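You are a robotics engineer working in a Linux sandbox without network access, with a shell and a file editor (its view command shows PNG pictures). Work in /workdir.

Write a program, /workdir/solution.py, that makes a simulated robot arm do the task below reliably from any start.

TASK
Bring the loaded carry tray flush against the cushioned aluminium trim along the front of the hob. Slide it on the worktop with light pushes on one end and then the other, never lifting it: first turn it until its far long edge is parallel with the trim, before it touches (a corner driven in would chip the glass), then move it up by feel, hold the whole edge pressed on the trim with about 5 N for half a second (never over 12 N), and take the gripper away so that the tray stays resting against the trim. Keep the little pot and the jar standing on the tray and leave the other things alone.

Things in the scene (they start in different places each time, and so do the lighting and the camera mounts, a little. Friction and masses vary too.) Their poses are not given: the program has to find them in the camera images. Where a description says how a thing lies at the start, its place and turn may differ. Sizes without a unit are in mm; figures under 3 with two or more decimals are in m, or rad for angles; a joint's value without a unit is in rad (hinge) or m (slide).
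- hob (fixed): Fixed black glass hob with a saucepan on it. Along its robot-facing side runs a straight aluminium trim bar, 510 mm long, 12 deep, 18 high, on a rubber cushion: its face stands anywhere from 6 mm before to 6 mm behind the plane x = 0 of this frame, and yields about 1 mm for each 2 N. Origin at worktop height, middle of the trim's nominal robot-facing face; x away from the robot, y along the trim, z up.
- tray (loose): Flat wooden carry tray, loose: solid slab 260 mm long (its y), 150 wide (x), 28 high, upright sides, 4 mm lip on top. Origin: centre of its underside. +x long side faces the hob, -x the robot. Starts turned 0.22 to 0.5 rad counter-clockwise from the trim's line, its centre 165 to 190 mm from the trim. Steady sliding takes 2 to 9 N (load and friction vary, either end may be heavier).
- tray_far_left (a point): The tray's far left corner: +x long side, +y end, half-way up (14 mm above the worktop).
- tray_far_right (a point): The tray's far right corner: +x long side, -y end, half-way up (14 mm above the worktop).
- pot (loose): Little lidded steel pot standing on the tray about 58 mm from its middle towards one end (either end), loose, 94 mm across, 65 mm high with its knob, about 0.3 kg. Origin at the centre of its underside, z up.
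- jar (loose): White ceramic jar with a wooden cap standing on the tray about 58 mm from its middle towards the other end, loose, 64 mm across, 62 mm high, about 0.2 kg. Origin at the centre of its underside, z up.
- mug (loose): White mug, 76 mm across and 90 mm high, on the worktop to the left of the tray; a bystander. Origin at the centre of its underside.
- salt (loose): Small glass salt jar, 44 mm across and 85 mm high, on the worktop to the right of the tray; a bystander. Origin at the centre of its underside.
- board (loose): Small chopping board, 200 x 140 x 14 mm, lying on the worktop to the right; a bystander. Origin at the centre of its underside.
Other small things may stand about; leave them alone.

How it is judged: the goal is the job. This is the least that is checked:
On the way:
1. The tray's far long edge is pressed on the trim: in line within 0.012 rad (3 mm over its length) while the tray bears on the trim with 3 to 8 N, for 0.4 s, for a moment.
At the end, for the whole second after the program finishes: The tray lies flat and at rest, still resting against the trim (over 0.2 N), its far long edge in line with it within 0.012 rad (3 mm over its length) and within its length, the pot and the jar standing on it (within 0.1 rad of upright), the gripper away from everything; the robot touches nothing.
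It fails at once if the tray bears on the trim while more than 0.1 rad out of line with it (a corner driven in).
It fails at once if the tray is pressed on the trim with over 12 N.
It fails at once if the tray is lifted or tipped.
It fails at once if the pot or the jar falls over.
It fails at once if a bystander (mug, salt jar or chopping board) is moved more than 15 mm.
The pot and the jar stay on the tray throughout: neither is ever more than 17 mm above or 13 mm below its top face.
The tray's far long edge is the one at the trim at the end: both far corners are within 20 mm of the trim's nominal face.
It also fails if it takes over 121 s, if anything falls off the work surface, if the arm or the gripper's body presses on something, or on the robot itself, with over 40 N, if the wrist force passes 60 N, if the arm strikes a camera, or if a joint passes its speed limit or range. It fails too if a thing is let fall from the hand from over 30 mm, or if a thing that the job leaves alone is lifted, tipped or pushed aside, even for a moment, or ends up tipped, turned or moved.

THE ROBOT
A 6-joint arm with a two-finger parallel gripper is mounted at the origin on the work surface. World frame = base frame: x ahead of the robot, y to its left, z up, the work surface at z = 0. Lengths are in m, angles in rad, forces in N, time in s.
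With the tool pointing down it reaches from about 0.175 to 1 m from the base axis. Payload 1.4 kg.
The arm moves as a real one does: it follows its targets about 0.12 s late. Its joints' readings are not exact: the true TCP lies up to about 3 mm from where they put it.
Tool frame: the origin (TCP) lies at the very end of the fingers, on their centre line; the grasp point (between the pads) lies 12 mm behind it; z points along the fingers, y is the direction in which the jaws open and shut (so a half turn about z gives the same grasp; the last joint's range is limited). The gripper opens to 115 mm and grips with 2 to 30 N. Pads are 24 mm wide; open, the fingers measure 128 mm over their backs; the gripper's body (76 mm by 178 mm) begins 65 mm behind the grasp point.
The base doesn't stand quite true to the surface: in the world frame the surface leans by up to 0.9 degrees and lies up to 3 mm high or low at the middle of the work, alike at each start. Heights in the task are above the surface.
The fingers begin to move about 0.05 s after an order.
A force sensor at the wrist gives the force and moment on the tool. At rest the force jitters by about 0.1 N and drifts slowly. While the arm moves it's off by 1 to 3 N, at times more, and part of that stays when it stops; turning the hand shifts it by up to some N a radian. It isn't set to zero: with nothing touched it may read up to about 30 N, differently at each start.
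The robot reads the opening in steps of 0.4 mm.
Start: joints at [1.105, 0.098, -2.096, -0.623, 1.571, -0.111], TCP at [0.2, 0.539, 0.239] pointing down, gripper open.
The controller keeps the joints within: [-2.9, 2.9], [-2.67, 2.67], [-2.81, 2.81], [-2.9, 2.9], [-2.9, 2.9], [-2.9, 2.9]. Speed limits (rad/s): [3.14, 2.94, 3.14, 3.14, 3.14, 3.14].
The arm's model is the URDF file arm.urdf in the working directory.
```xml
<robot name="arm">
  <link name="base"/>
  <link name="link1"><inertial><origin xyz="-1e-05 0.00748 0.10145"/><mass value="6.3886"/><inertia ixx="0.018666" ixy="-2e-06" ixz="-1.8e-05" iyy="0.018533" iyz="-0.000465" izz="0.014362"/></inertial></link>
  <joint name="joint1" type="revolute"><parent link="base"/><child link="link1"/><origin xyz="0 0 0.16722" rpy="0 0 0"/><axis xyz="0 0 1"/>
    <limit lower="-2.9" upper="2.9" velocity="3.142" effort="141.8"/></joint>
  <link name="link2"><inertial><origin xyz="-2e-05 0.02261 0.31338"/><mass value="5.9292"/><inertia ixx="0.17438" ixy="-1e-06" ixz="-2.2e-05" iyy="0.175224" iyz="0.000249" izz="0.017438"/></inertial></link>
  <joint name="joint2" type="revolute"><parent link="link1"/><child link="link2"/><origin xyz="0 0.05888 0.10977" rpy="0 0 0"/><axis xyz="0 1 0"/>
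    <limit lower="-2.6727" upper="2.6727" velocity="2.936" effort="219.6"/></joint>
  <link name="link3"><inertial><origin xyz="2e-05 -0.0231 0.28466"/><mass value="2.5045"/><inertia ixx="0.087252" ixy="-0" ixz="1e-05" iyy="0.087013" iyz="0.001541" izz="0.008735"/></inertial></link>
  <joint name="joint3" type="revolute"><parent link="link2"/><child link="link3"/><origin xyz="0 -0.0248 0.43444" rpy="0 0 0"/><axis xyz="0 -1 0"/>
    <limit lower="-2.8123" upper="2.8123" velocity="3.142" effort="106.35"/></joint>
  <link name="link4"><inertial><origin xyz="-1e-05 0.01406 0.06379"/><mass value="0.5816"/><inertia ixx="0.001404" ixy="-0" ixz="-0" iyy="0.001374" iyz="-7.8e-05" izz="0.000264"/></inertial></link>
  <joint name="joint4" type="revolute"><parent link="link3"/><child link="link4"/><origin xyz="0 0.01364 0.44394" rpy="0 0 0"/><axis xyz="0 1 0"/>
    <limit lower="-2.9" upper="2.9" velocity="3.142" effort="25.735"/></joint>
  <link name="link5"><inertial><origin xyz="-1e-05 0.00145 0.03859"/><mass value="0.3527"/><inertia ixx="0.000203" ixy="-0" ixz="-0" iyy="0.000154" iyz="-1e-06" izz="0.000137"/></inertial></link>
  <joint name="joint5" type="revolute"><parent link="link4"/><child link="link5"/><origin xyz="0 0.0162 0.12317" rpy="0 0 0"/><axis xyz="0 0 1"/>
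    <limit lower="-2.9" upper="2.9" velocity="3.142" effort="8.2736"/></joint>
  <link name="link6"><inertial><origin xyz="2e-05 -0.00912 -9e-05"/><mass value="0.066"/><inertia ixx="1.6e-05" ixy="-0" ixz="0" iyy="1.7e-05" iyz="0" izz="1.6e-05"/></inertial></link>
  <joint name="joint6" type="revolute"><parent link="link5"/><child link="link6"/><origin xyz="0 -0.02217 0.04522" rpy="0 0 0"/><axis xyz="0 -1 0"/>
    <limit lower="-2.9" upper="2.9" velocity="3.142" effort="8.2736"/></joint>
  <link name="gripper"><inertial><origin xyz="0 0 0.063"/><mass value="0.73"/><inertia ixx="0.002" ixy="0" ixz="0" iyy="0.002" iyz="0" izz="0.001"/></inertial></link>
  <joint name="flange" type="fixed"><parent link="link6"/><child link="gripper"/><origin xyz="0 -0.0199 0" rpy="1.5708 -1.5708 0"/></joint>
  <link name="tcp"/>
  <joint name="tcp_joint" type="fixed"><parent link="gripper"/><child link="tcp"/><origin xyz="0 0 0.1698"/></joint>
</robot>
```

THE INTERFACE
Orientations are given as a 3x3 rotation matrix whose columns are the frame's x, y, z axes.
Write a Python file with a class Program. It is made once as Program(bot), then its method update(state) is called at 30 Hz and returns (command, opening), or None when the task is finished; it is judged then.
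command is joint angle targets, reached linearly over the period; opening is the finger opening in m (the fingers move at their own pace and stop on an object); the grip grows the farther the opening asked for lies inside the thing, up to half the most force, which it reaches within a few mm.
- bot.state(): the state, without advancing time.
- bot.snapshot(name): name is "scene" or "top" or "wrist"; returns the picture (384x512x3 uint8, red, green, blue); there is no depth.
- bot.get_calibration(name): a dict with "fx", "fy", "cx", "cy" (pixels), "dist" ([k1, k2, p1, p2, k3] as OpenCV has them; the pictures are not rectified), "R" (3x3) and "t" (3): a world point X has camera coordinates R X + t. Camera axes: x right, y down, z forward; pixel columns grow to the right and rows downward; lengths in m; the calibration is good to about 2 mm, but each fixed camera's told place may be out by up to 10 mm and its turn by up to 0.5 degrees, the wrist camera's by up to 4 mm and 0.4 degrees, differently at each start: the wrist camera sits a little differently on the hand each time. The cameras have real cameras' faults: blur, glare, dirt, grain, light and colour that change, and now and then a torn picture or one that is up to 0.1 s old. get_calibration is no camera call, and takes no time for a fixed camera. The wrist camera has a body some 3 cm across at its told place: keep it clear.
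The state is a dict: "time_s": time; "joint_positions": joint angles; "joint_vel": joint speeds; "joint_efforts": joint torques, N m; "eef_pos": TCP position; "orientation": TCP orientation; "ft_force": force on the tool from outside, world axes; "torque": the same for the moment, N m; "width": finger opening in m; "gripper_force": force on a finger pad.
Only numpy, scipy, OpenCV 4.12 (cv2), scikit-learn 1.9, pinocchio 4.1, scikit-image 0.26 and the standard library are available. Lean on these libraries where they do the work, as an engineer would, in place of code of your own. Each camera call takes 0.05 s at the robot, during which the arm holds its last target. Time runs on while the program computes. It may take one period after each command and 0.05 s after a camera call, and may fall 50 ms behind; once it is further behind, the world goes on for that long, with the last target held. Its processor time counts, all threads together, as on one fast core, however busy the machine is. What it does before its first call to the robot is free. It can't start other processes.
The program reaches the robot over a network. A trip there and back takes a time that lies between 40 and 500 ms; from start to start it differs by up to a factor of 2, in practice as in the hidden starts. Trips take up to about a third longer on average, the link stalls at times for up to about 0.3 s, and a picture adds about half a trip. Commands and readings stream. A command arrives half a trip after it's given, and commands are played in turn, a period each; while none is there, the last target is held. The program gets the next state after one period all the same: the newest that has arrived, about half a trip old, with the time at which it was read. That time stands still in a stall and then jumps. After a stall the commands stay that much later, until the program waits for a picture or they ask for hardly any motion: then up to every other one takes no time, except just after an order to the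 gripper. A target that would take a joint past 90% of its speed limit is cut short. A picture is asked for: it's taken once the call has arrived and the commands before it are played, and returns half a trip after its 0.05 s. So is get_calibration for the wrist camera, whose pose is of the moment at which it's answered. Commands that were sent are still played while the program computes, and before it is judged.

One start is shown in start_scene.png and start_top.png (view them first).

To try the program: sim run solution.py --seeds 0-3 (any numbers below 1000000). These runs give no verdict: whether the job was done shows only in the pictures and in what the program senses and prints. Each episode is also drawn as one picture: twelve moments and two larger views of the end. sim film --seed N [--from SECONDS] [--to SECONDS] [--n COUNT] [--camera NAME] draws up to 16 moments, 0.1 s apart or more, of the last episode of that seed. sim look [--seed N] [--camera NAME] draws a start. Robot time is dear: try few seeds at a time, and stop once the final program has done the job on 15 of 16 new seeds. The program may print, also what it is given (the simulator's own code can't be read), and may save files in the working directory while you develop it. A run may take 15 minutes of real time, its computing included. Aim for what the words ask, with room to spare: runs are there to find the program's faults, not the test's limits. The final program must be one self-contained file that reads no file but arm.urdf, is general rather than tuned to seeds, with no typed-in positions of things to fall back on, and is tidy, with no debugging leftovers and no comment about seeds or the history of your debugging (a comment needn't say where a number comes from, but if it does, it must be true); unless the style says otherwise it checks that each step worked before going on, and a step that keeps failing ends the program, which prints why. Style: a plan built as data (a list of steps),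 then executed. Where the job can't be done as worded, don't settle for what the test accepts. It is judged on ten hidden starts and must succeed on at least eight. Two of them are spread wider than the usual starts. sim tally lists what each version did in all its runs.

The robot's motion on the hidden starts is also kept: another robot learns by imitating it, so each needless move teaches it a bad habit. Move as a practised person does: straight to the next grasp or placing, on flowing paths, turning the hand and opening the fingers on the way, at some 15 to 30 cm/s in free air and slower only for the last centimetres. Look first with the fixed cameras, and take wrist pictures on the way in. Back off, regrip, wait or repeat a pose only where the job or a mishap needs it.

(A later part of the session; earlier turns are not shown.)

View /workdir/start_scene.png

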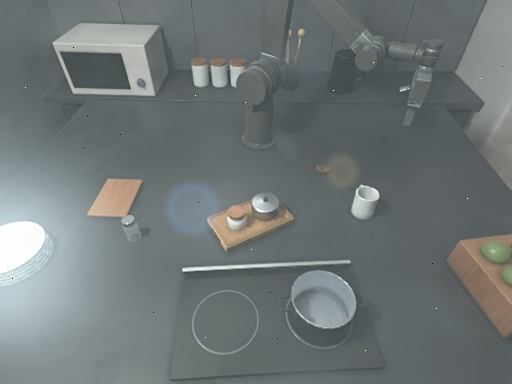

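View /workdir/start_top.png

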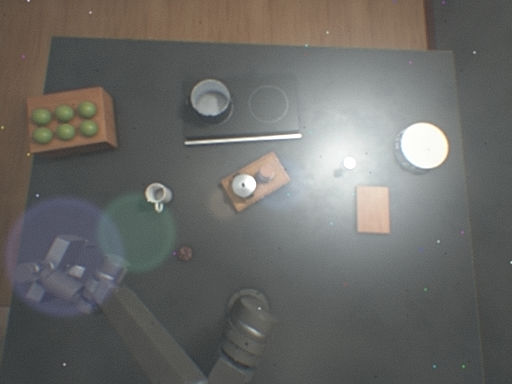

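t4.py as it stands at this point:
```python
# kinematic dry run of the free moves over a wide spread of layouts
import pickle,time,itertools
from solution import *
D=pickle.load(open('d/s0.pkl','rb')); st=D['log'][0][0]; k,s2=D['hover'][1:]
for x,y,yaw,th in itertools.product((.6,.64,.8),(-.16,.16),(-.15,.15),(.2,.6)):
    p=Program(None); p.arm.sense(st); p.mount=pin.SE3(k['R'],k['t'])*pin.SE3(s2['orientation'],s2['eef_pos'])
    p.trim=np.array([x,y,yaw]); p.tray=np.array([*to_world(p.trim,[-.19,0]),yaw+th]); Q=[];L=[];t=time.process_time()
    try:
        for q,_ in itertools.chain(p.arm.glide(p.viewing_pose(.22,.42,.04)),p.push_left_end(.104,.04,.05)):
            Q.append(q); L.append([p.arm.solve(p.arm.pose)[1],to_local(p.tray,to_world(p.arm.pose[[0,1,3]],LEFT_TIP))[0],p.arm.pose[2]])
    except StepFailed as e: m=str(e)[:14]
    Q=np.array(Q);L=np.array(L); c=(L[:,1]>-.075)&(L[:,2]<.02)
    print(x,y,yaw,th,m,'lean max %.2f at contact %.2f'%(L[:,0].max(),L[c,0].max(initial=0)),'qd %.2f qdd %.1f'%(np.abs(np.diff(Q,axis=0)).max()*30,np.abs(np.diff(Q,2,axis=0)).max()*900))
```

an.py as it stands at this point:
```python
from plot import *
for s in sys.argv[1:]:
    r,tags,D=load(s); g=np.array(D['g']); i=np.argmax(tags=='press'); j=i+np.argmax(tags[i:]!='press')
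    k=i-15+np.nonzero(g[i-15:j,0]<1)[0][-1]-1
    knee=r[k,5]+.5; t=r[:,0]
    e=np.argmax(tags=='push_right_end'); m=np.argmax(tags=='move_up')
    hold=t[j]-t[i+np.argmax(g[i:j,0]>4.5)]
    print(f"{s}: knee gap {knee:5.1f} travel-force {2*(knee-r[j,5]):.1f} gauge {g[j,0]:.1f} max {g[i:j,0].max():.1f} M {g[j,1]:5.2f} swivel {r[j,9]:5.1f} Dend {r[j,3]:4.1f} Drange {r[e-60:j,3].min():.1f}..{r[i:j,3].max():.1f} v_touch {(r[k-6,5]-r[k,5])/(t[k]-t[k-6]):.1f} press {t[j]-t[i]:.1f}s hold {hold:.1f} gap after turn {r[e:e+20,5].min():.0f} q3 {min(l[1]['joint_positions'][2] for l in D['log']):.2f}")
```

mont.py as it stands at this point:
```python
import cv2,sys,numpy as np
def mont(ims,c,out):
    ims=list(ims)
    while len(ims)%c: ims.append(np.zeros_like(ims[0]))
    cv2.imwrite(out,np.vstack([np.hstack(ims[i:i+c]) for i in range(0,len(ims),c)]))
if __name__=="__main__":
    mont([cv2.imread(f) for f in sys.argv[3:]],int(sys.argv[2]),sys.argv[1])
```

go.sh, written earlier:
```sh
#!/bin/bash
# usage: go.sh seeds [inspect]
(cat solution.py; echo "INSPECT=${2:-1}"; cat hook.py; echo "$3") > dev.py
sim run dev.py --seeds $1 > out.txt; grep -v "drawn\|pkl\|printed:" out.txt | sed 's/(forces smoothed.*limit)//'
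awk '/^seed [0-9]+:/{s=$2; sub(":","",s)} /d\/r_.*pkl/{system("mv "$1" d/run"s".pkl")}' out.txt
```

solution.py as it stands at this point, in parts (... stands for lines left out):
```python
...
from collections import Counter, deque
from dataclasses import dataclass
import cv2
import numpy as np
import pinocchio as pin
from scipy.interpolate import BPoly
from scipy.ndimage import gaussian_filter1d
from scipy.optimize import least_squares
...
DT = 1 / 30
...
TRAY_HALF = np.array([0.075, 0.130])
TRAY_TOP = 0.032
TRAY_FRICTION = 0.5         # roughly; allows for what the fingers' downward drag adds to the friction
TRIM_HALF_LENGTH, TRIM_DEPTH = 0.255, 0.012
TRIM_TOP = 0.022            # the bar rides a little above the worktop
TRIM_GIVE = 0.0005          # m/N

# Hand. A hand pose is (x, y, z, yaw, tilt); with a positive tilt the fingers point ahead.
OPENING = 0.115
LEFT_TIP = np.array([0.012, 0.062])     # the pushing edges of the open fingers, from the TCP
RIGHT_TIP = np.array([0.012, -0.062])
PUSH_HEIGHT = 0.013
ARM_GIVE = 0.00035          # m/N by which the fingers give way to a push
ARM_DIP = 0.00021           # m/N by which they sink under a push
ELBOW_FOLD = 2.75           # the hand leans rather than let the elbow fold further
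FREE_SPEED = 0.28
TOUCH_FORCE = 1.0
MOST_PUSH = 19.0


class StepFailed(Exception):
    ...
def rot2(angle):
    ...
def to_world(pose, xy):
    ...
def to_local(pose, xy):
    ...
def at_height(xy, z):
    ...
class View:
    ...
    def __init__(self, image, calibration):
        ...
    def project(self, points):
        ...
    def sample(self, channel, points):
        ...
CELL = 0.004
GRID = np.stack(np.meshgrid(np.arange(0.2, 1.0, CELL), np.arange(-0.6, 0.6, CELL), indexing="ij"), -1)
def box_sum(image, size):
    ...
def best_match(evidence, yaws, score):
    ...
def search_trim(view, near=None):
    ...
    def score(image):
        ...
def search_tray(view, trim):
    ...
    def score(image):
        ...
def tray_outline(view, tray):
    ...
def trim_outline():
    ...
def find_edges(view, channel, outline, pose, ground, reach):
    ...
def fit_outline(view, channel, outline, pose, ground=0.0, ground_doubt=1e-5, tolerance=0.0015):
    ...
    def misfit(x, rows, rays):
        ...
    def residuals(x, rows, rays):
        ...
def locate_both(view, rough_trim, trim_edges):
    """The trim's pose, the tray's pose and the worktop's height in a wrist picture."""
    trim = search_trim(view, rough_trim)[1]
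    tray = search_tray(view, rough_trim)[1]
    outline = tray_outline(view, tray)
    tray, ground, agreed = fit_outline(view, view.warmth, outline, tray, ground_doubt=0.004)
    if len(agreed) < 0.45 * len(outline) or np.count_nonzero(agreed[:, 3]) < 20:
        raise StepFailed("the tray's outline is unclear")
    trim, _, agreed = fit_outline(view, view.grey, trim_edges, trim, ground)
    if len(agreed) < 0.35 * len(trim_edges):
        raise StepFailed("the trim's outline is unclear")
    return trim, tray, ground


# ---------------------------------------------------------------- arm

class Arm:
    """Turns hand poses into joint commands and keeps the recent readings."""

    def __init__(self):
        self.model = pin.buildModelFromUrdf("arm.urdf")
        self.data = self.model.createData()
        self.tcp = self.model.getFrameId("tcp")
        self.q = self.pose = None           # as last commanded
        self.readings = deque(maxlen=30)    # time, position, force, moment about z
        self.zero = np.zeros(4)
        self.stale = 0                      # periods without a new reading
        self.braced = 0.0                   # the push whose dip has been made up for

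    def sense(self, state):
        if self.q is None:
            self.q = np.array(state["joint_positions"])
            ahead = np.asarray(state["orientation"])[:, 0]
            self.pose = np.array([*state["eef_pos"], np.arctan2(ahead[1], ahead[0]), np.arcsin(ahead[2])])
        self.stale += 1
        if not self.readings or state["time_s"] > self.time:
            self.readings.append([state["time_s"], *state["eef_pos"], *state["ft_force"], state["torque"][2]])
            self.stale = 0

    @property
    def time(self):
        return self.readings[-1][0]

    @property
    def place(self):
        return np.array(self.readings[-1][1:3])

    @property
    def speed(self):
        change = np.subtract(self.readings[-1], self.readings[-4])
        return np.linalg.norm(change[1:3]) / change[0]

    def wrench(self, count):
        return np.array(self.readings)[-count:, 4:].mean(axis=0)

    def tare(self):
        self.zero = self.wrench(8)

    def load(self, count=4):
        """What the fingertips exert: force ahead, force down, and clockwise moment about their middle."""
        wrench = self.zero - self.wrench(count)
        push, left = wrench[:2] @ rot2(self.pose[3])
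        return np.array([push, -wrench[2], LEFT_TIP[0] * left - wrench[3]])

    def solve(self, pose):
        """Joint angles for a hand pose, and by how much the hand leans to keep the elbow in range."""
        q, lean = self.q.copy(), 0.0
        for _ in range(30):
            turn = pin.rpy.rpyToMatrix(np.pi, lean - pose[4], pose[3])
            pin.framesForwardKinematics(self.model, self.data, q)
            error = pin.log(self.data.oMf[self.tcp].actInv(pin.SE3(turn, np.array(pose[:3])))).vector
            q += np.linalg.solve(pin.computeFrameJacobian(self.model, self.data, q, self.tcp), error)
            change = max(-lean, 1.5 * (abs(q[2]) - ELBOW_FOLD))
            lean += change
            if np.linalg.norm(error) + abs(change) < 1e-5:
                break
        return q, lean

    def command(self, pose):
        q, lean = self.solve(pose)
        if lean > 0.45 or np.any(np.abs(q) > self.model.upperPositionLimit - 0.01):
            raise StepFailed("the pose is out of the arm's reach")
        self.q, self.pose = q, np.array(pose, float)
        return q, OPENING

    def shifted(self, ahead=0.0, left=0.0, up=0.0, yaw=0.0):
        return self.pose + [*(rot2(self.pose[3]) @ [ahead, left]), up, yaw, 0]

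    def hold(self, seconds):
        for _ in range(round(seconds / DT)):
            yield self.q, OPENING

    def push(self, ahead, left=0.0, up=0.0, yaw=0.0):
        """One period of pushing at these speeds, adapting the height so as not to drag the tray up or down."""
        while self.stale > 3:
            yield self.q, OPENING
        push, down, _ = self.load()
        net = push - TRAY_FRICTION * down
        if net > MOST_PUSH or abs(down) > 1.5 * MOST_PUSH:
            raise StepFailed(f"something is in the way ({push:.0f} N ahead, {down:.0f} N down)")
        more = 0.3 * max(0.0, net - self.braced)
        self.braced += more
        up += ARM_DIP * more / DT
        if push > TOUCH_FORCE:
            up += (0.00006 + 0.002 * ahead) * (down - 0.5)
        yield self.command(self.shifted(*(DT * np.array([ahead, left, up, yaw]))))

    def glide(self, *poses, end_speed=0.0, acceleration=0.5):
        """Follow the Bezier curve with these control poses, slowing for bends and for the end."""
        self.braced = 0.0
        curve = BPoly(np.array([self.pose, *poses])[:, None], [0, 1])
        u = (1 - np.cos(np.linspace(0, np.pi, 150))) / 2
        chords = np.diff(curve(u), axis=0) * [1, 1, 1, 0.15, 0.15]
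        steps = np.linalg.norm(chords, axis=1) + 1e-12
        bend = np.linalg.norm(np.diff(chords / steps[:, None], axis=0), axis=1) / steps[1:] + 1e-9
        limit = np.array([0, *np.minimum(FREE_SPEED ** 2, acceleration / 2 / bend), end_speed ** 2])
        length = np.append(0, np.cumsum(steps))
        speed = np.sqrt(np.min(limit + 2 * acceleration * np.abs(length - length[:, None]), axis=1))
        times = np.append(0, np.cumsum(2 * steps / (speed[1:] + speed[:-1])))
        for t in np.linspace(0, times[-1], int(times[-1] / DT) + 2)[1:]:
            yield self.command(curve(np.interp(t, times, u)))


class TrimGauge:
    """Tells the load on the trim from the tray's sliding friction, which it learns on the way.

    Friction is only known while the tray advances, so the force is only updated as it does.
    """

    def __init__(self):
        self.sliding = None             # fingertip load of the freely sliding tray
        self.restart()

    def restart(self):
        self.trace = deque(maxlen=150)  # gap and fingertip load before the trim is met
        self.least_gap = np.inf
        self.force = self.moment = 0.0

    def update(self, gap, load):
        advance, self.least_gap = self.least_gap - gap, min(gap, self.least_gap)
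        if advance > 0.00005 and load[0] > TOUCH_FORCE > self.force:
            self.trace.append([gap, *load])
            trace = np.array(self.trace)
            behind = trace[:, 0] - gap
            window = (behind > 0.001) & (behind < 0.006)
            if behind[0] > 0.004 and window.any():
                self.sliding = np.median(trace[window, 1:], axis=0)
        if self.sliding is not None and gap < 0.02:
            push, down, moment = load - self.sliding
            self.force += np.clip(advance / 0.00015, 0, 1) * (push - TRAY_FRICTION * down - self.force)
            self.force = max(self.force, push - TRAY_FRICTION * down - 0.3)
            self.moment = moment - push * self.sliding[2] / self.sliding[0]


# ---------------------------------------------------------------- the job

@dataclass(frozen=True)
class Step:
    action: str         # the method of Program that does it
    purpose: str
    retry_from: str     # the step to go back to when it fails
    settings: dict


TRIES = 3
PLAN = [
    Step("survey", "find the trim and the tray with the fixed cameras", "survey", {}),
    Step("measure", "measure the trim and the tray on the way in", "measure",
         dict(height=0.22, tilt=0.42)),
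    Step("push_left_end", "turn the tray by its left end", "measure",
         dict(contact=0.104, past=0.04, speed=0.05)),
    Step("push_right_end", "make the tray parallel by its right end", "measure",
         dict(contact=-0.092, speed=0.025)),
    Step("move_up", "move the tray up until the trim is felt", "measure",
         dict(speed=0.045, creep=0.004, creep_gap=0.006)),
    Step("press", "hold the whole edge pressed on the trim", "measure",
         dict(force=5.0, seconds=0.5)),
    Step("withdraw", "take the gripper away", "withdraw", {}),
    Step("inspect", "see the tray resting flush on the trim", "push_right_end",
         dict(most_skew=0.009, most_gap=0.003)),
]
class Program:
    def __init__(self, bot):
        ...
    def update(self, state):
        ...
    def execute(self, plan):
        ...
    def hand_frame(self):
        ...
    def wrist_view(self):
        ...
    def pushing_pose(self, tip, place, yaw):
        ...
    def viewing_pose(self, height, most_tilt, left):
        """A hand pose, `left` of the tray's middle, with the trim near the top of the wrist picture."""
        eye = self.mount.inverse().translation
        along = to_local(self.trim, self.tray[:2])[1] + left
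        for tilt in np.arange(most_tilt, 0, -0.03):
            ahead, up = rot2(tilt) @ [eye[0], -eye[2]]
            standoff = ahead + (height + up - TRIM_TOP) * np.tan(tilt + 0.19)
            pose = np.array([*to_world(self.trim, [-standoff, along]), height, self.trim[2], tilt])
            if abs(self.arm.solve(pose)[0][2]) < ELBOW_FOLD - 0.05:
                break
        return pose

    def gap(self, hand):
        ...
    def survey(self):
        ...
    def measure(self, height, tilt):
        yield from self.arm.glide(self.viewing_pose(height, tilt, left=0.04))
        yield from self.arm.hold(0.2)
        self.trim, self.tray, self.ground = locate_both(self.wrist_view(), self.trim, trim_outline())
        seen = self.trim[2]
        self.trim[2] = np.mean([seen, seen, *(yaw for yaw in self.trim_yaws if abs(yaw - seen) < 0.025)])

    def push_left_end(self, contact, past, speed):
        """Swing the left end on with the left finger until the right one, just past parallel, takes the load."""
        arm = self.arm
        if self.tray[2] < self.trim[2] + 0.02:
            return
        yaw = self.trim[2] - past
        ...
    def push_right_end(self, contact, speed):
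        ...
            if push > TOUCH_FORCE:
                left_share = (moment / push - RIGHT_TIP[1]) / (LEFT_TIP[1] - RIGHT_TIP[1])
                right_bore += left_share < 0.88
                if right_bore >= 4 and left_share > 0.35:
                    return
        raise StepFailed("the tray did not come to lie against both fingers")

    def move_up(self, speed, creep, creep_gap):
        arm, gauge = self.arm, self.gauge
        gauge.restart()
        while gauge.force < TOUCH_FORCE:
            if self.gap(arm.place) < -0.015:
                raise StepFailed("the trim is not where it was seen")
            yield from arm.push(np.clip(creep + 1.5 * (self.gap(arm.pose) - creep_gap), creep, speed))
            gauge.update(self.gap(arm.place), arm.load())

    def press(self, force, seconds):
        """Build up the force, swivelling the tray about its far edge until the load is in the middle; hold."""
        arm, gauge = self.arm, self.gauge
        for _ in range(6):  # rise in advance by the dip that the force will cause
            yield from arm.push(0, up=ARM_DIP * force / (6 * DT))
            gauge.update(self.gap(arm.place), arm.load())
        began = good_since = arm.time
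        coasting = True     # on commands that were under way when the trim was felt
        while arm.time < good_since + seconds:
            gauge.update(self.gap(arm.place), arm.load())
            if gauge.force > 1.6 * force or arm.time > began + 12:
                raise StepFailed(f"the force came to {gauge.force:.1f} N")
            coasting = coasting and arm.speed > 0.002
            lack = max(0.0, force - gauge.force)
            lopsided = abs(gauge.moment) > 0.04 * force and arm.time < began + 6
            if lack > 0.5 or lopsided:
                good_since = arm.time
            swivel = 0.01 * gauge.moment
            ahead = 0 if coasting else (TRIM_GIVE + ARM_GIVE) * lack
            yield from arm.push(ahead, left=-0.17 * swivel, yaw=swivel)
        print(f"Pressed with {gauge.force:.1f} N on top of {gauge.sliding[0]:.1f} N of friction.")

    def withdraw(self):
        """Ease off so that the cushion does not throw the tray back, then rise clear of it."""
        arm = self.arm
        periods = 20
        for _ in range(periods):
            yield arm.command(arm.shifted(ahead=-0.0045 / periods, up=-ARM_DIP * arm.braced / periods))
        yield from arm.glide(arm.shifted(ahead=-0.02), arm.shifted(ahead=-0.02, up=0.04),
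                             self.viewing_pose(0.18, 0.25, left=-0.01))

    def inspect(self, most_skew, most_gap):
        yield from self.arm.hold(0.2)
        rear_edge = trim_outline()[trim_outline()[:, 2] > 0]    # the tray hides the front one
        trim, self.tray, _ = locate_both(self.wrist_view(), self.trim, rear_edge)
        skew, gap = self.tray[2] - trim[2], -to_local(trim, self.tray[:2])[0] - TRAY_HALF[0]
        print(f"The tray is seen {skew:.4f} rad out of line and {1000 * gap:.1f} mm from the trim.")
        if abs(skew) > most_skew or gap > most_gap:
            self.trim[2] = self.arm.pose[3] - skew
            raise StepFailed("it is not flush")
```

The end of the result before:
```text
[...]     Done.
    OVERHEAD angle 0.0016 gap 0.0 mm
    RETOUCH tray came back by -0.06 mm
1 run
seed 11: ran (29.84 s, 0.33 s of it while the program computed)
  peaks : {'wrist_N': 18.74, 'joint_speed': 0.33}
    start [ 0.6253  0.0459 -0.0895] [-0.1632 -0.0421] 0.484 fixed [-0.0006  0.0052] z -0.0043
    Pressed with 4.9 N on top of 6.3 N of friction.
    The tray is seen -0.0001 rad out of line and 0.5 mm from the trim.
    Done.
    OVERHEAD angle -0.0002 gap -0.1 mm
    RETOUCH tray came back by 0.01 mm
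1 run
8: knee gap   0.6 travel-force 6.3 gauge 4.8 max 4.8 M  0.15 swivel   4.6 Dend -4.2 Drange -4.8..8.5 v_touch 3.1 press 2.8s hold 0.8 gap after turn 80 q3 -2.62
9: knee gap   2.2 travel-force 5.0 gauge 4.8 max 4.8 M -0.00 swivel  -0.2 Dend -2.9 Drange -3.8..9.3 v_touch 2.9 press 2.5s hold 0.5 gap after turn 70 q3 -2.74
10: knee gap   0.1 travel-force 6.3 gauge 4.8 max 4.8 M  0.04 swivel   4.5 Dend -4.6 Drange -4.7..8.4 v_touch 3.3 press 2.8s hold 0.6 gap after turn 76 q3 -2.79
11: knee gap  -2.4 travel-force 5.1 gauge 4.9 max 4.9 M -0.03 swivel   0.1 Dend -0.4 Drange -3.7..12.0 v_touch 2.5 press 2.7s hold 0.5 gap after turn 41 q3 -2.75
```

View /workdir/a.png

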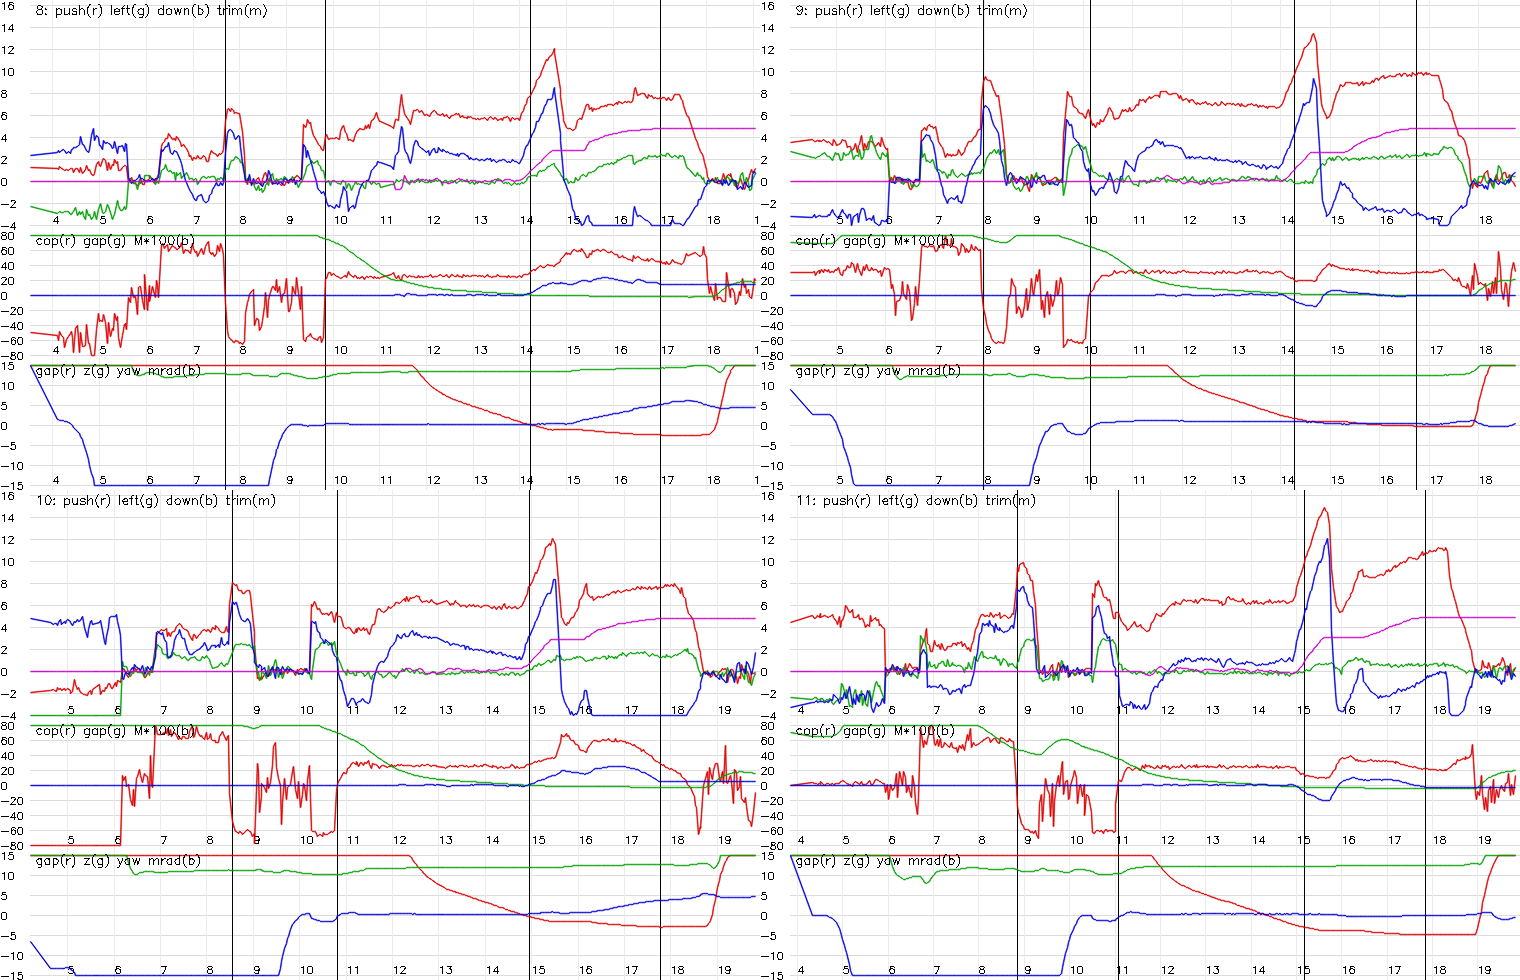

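```bash
cd /workdir; (cat e0.py; cat <<'E'
rep("ELBOW_FOLD = 2.75           # the hand leans rather than let the elbow fold further","ELBOW_FOLD = 2.71           # beyond this the hand leans more and more, to keep the elbow in range")
rep("            change = max(-lean, 1.5 * (abs(q[2]) - ELBOW_FOLD))\n","            excess = max(0.0, abs(q[2]) - ELBOW_FOLD)\n            change = (60 * excess ** 2 - lean) / (1 + 70 * excess)\n")
rep("< ELBOW_FOLD - 0.05:","< ELBOW_FOLD:")
rep("PUSH_HEIGHT = 0.013","PUSH_HEIGHT = 0.015")
rep("ARM_DIP = 0.00021           # m/N by which they sink under a push","ARM_DIP = 0.00016           # m/N by which they are raised, as a push makes them sink\nDOWN_FORCE = 2.0            # the fingers drag the tray down a little, so that they never lift it")
rep("adapting the height so as not to drag the tray up or down","adapting the height to keep the drag near DOWN_FORCE")
rep('''        up += ARM_DIP * more / DT
''','''        if down > DOWN_FORCE:
            up += ARM_DIP * more / DT
''')
rep("(down - 0.5)","(down - DOWN_FORCE)")
rep("up=ARM_DIP * force / (6 * DT)","up=ARM_DIP * (force - TOUCH_FORCE) / (6 * DT)")
rep("up=-ARM_DIP * arm.braced / periods","up=-0.0035 / periods")
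rep('"""Ease off so that the cushion does not throw the tray back, then rise clear of it."""','"""Ease off, back and down as the arm unbends, so that the tray stays put; then rise clear of it."""')
open('solution.py','w').write(s)
E
) > edit.py; python3 edit.py; python3 t4.py | head -16 | cut -c1-20,33-; ./go.sh 10-15 1; python3 plot.py 10 11 12 13 14 15; python3 an.py 10 11 12 13 14 15
```

View /workdir/a.png

```text
0.6 -0.16 -0.15 0.2  n lean max 0.18 at contact 0.09 qd 0.95 qdd 2.9
0.6 -0.16 -0.15 0.6  n lean max 0.19 at contact 0.15 qd 0.94 qdd 2.7
0.6 -0.16 0.15 0.2 tn lean max 0.05 at contact 0.01 qd 1.05 qdd 2.4
0.6 -0.16 0.15 0.6 tn lean max 0.03 at contact 0.00 qd 1.00 qdd 2.0
0.6 0.16 -0.15 0.2 tn lean max 0.02 at contact 0.00 qd 0.93 qdd 3.0
0.6 0.16 -0.15 0.6 tn lean max 0.19 at contact 0.05 qd 0.84 qdd 6.6
0.6 0.16 0.15 0.2 th lean max 0.17 at contact 0.05 qd 0.93 qdd 3.5
0.6 0.16 0.15 0.6 th lean max 0.25 at contact 0.18 qd 0.89 qdd 3.7
0.64 -0.16 -0.15 0.2d n lean max 0.06 at contact 0.00 qd 0.94 qdd 2.8
0.64 -0.16 -0.15 0.6d n lean max 0.07 at contact 0.03 qd 0.92 qdd 2.6
0.64 -0.16 0.15 0.2  n lean max 0.09 at contact 0.00 qd 1.04 qdd 4.4
0.64 -0.16 0.15 0.6  n lean max 0.09 at contact 0.00 qd 0.95 qdd 4.4
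0.64 0.16 -0.15 0.2  n lean max 0.00 at contact 0.00 qd 0.81 qdd 2.0
0.64 0.16 -0.15 0.6  n lean max 0.06 at contact 0.00 qd 0.78 qdd 3.7
0.64 0.16 0.15 0.2 tn lean max 0.06 at contact 0.00 qd 0.93 qdd 3.9
0.64 0.16 0.15 0.6 tn lean max 0.13 at contact 0.05 qd 0.88 qdd 3.4
seed 10: ran (24.49 s, 0.34 s of it while the program computed)
  peaks : {'wrist_N': 18.12, 'joint_speed': 0.34}
    start [ 0.6655 -0.1256 -0.0692] [-0.1881  0.0195] 0.346 fixed [-0.0141  0.0032] z -0.0059
    Pressed with 4.8 N on top of 6.6 N of friction.
    The tray is seen 0.0017 rad out of line and 0.5 mm from the trim.
    Done.
    OVERHEAD angle 0.0010 gap 0.6 mm
seed 11: ran (23.72 s, 0.36 s of it while the program computed)
  peaks : {'wrist_N': 19.33, 'joint_speed': 0.33}
    start [ 0.6253  0.0459 -0.0895] [-0.1632 -0.0421] 0.484 fixed [-0.0006  0.0052] z -0.0043
    Pressed with 4.6 N on top of 7.1 N of friction.
    The tray is seen -0.0009 rad out of line and 0.5 mm from the trim.
    Done.
    OVERHEAD angle -0.0001 gap -0.0 mm
seed 12: ran (25.68 s, 0.34 s of it while the program computed)
  peaks : {'wrist_N': 16.06, 'joint_speed': 0.31}
    start [ 0.633   0.094  -0.0701] [-0.1838  0.0095] 0.480 fixed [-0.0096  0.0034] z -0.0004
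    Pressed with 5.2 N on top of 6.8 N of friction.
    The tray is seen 0.0028 rad out of line and 0.0 mm from the trim.
    Done.
    OVERHEAD angle -0.0000 gap -0.3 mm
seed 13: ran (23.7 s, 0.34 s of it while the program computed)
  peaks : {'wrist_N': 17.9, 'joint_speed': 0.24}
    start [ 0.722   0.0339 -0.046 ] [-0.1622  0.0018] 0.477 fixed [-0.0019 -0.0018] z 0.0007
    Pressed with 4.7 N on top of 6.6 N of friction.
    The tray is seen 0.0006 rad out of line and 0.2 mm from the trim.
    Done.
    OVERHEAD angle 0.0021 gap -0.3 mm
seed 14: ran (24.48 s, 0.3 s of it while the program computed)
  peaks : {'wrist_N': 19.24, 'joint_speed': 0.28}
    start [0.7084 0.0534 0.0784] [-0.1797  0.0149] 0.349 fixed [0.0057 0.0012] z -0.0029
    Pressed with 5.2 N on top of 8.9 N of friction.
    The tray is seen -0.0010 rad out of line and 0.0 mm from the trim.
    Done.
    OVERHEAD angle -0.0000 gap -0.7 mm
seed 15: ran (25.07 s, 0.33 s of it while the program computed)
  peaks : {'wrist_N': 16.02, 'joint_speed': 0.31}
    start [ 0.6818 -0.0198 -0.0911] [-0.1881  0.0184] 0.353 fixed [-0.0091  0.0069] z -0.0016
    Pressed with 4.7 N on top of 5.8 N of friction.
    The tray is seen 0.0008 rad out of line and -0.3 mm from the trim.
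    Done.
    OVERHEAD angle -0.0012 gap -0.3 mm
6 run
10: knee gap  -0.1 travel-force 5.3 gauge 4.8 max 4.8 M -0.01 swivel   3.1 Dend  4.9 Drange -0.8..10.7 v_touch 2.9 press 3.1s hold 0.5 gap after turn 76 q3 -2.73
11: knee gap  -2.4 travel-force 4.7 gauge 4.6 max 4.6 M  0.02 swivel  -0.8 Dend  3.7 Drange -3.6..12.7 v_touch 2.5 press 2.7s hold 0.5 gap after turn 41 q3 -2.76
12: knee gap   2.1 travel-force 8.4 gauge 5.2 max 5.2 M -0.11 swivel   9.2 Dend  2.3 Drange -3.1..9.9 v_touch 2.7 press 5.5s hold 0.5 gap after turn 64 q3 -2.76
13: knee gap   0.7 travel-force 5.4 gauge 4.7 max 4.7 M -0.03 swivel   1.5 Dend  4.1 Drange -0.7..10.3 v_touch 3.0 press 3.0s hold 0.5 gap after turn 41 q3 -2.61
14: knee gap   0.7 travel-force 5.7 gauge 5.2 max 5.2 M  0.03 swivel  -4.5 Dend  3.8 Drange -1.8..11.1 v_touch 2.8 press 2.8s hold 0.6 gap after turn 68 q3 -2.67
15: knee gap  -0.6 travel-force 5.6 gauge 4.7 max 4.7 M  0.13 swivel   3.0 Dend  3.6 Drange -2.7..9.3 v_touch 2.7 press 3.0s hold 0.5 gap after turn 73 q3 -2.73
```

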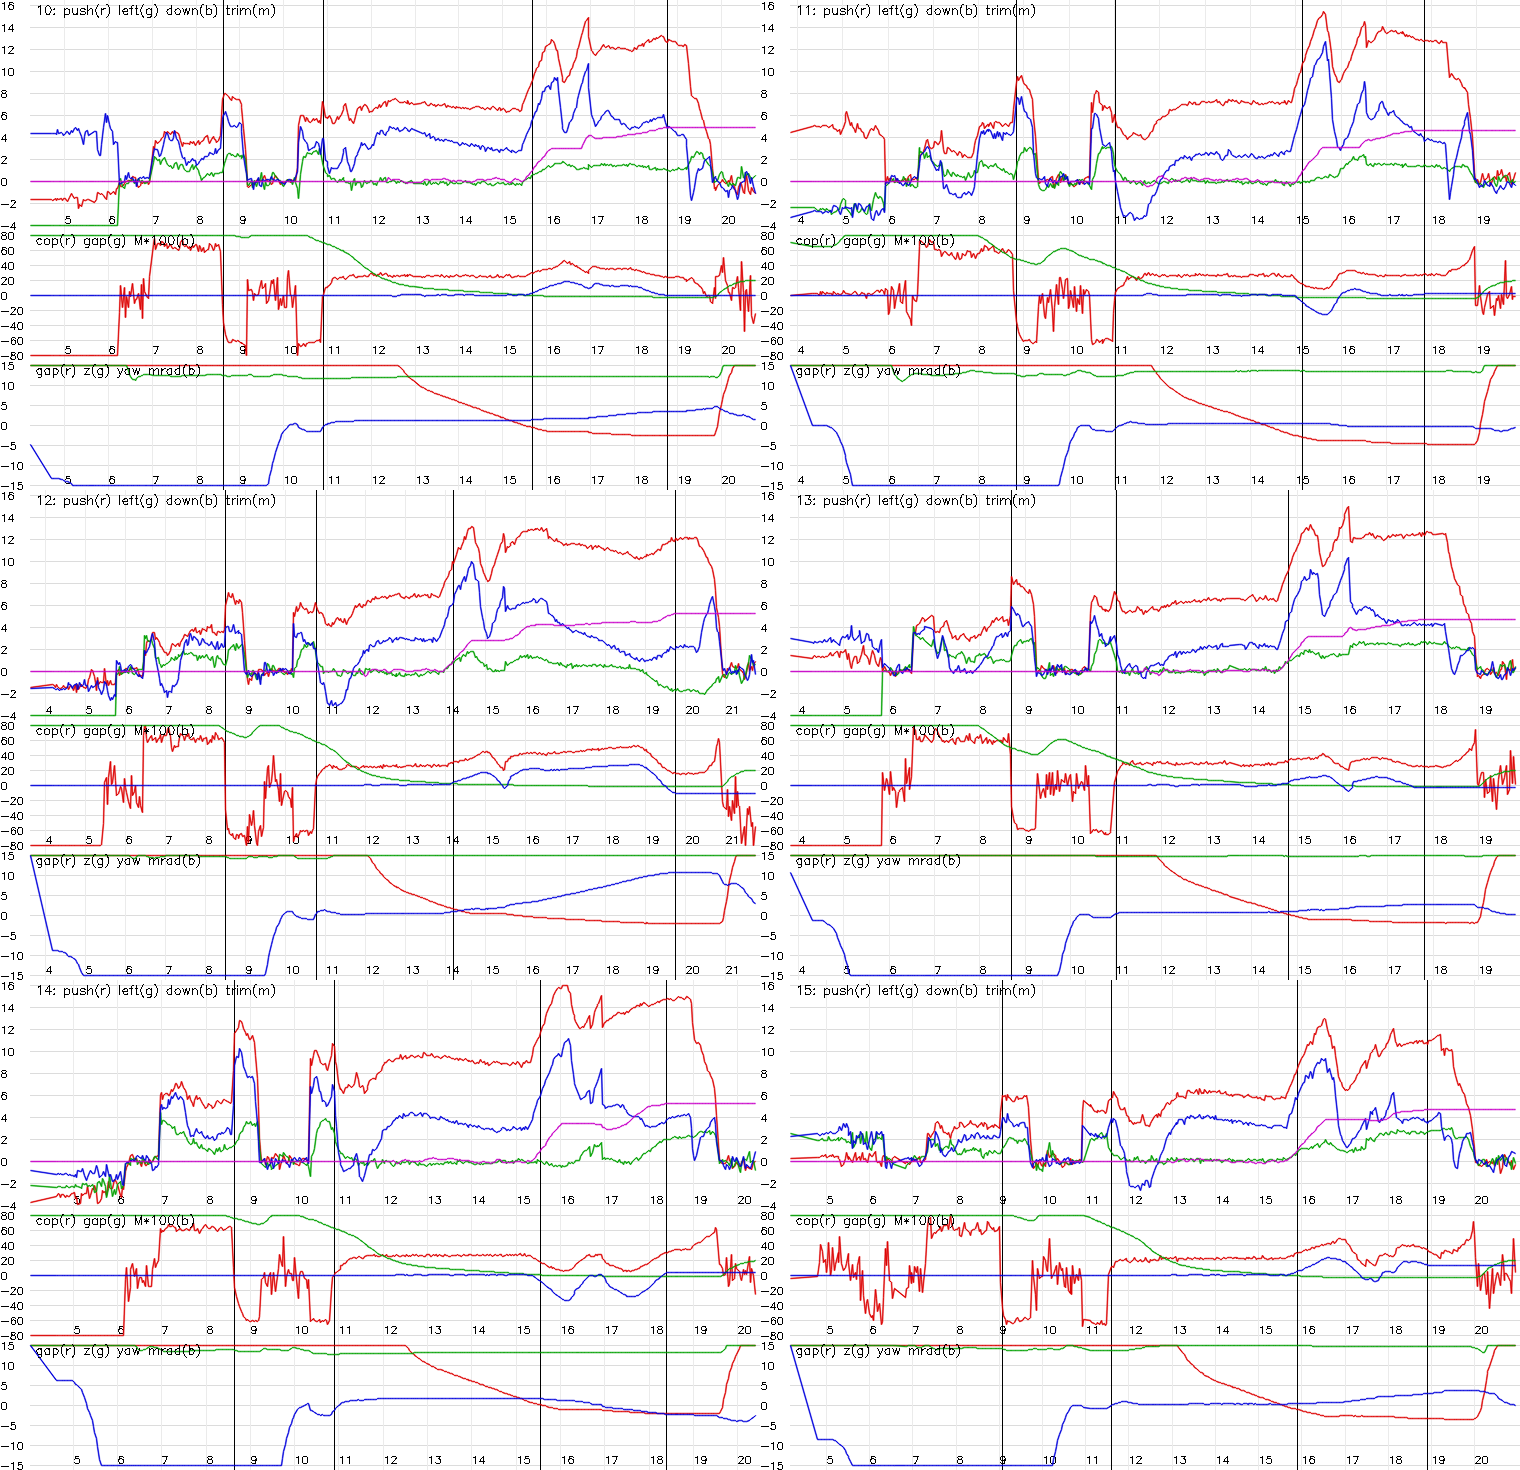

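```bash
cd /workdir; (cat e0.py; cat <<'E'
between("    def move_up","    def press",'''    def move_up(self, speed, creep, creep_gap):
        """Push with both fingers, slowing to a creep before the trim, until the force rises above the friction."""
        arm, gauge = self.arm, self.gauge
        gauge.restart()
        pace = arm.speed
        while gauge.force < TOUCH_FORCE:
            if self.gap(arm.place) < -0.015:
                raise StepFailed("the trim is not where it was seen")
            pace = np.clip(min(pace + 0.03 * DT, creep + 1.5 * (self.gap(arm.pose) - creep_gap)), creep, speed)
            yield from arm.push(pace)
            gauge.update(self.gap(arm.place), arm.load())

''')
rep('''        print(f"Pressed with''','''        self.trim[2] = arm.pose[3]
        print(f"Pressed with''')
rep("self.trim[2] = self.arm.pose[3] - skew","self.trim[2] -= skew")
open('solution.py','w').write(s)
E
) > edit.py; python3 edit.py
F='
def once(name,after):
    f=getattr(_P,name); n=[0]
    def g(s,**k):
        n[0]+=1
        for i,c in enumerate(f(s,**k)):
            yield c
            if n[0]==1 and i==after: break
        if n[0]==1: raise StepFailed("injected")
    setattr(_P,name,g)
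'
./go.sh 16 1 "$F
once('inspect',999)"; ./go.sh 17 1 "$F
once('push_left_end',85); once('move_up',25)"; ./go.sh 14 1 "YAWERR=-0.022"; ./go.sh 18 1 "YAWERR=0.02"; python3 plot.py 16 17 14 18
```

View /workdir/a.png

```bash
cd /workdir; L=$(for s in $(seq 500 529); do sim look --seed $s --camera top | awk '{print $2}'; done); python3 - $L <<'E'
import sys,cv2
from mont import mont
mont([cv2.imread(f)[70:300,120:400] for f in sys.argv[1:]],6,'b.png')
E
```

View /workdir/b.png

```text
seed 16: ran (34.6 s, 0.39 s of it while the program computed)
  peaks : {'wrist_N': 21.66, 'joint_speed': 0.32}
    start [ 0.6264  0.0271 -0.028 ] [-0.1923  0.0473] 0.234 fixed [-0.0008  0.0026] z -0.0027
    Pressed with 4.7 N on top of 7.5 N of friction.
    The tray is seen 0.0005 rad out of line and -0.2 mm from the trim.
    Could not see the tray resting flush on the trim: injected.
    Pressed with 5.0 N on top of 7.5 N of friction.
    The tray is seen 0.0017 rad out of line and -0.2 mm from the trim.
    Done.
    OVERHEAD angle 0.0019 gap -0.2 mm
1 run
seed 17: ran (34.6 s, 0.47 s of it while the program computed)
  peaks : {'wrist_N': 16.36, 'joint_speed': 0.35}
    start [ 0.6289 -0.0847 -0.0242] [-0.1784 -0.013 ] 0.425 fixed [-0.0024  0.0056] z -0.0007
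    Could not turn the tray by its left end: injected.
    start [ 0.6265 -0.0847 -0.0253] [-0.1616 -0.0053] 0.178 fixed [-0.0012  0.0068] z -0.0026
    Could not move the tray up until the trim is felt: injected.
    start [ 0.6269 -0.0847 -0.0252] [-0.094   0.0017] -0.003 fixed [-0.0014  0.0066] z -0.0021
    Pressed with 5.0 N on top of 4.5 N of friction.
    The tray is seen 0.0008 rad out of line and 0.2 mm from the trim.
    Done.
    OVERHEAD angle -0.0011 gap 0.3 mm
1 run
seed 14: ran (34.94 s, 0.39 s of it while the program computed)
  peaks : {'wrist_N': 21.55, 'joint_speed': 0.28}
    start [0.7084 0.0534 0.0784] [-0.1797  0.0149] 0.349 fixed [0.0057 0.0012] z -0.0029
    Pressed with 4.7 N on top of 8.9 N of friction.
    The tray is seen -0.0171 rad out of line and 2.1 mm from the trim.
    Could not see the tray resting flush on the trim: it is not flush.
    Pressed with 5.0 N on top of 8.9 N of friction.
    The tray is seen -0.0024 rad out of line and 0.3 mm from the trim.
    Done.
    OVERHEAD angle -0.0017 gap -0.5 mm
1 run
seed 18: ran (24.87 s, 0.34 s of it while the program computed)
  peaks : {'wrist_N': 20.01, 'joint_speed': 0.31}
    start [ 0.6521  0.0921 -0.0867] [-0.183   0.0062] 0.356 fixed [-0.0005  0.0038] z -0.0020
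    Pressed with 4.7 N on top of 8.2 N of friction.
    The tray is seen 0.0014 rad out of line and 0.2 mm from the trim.
    Done.
    OVERHEAD angle 0.0021 gap 0.3 mm
1 run
```

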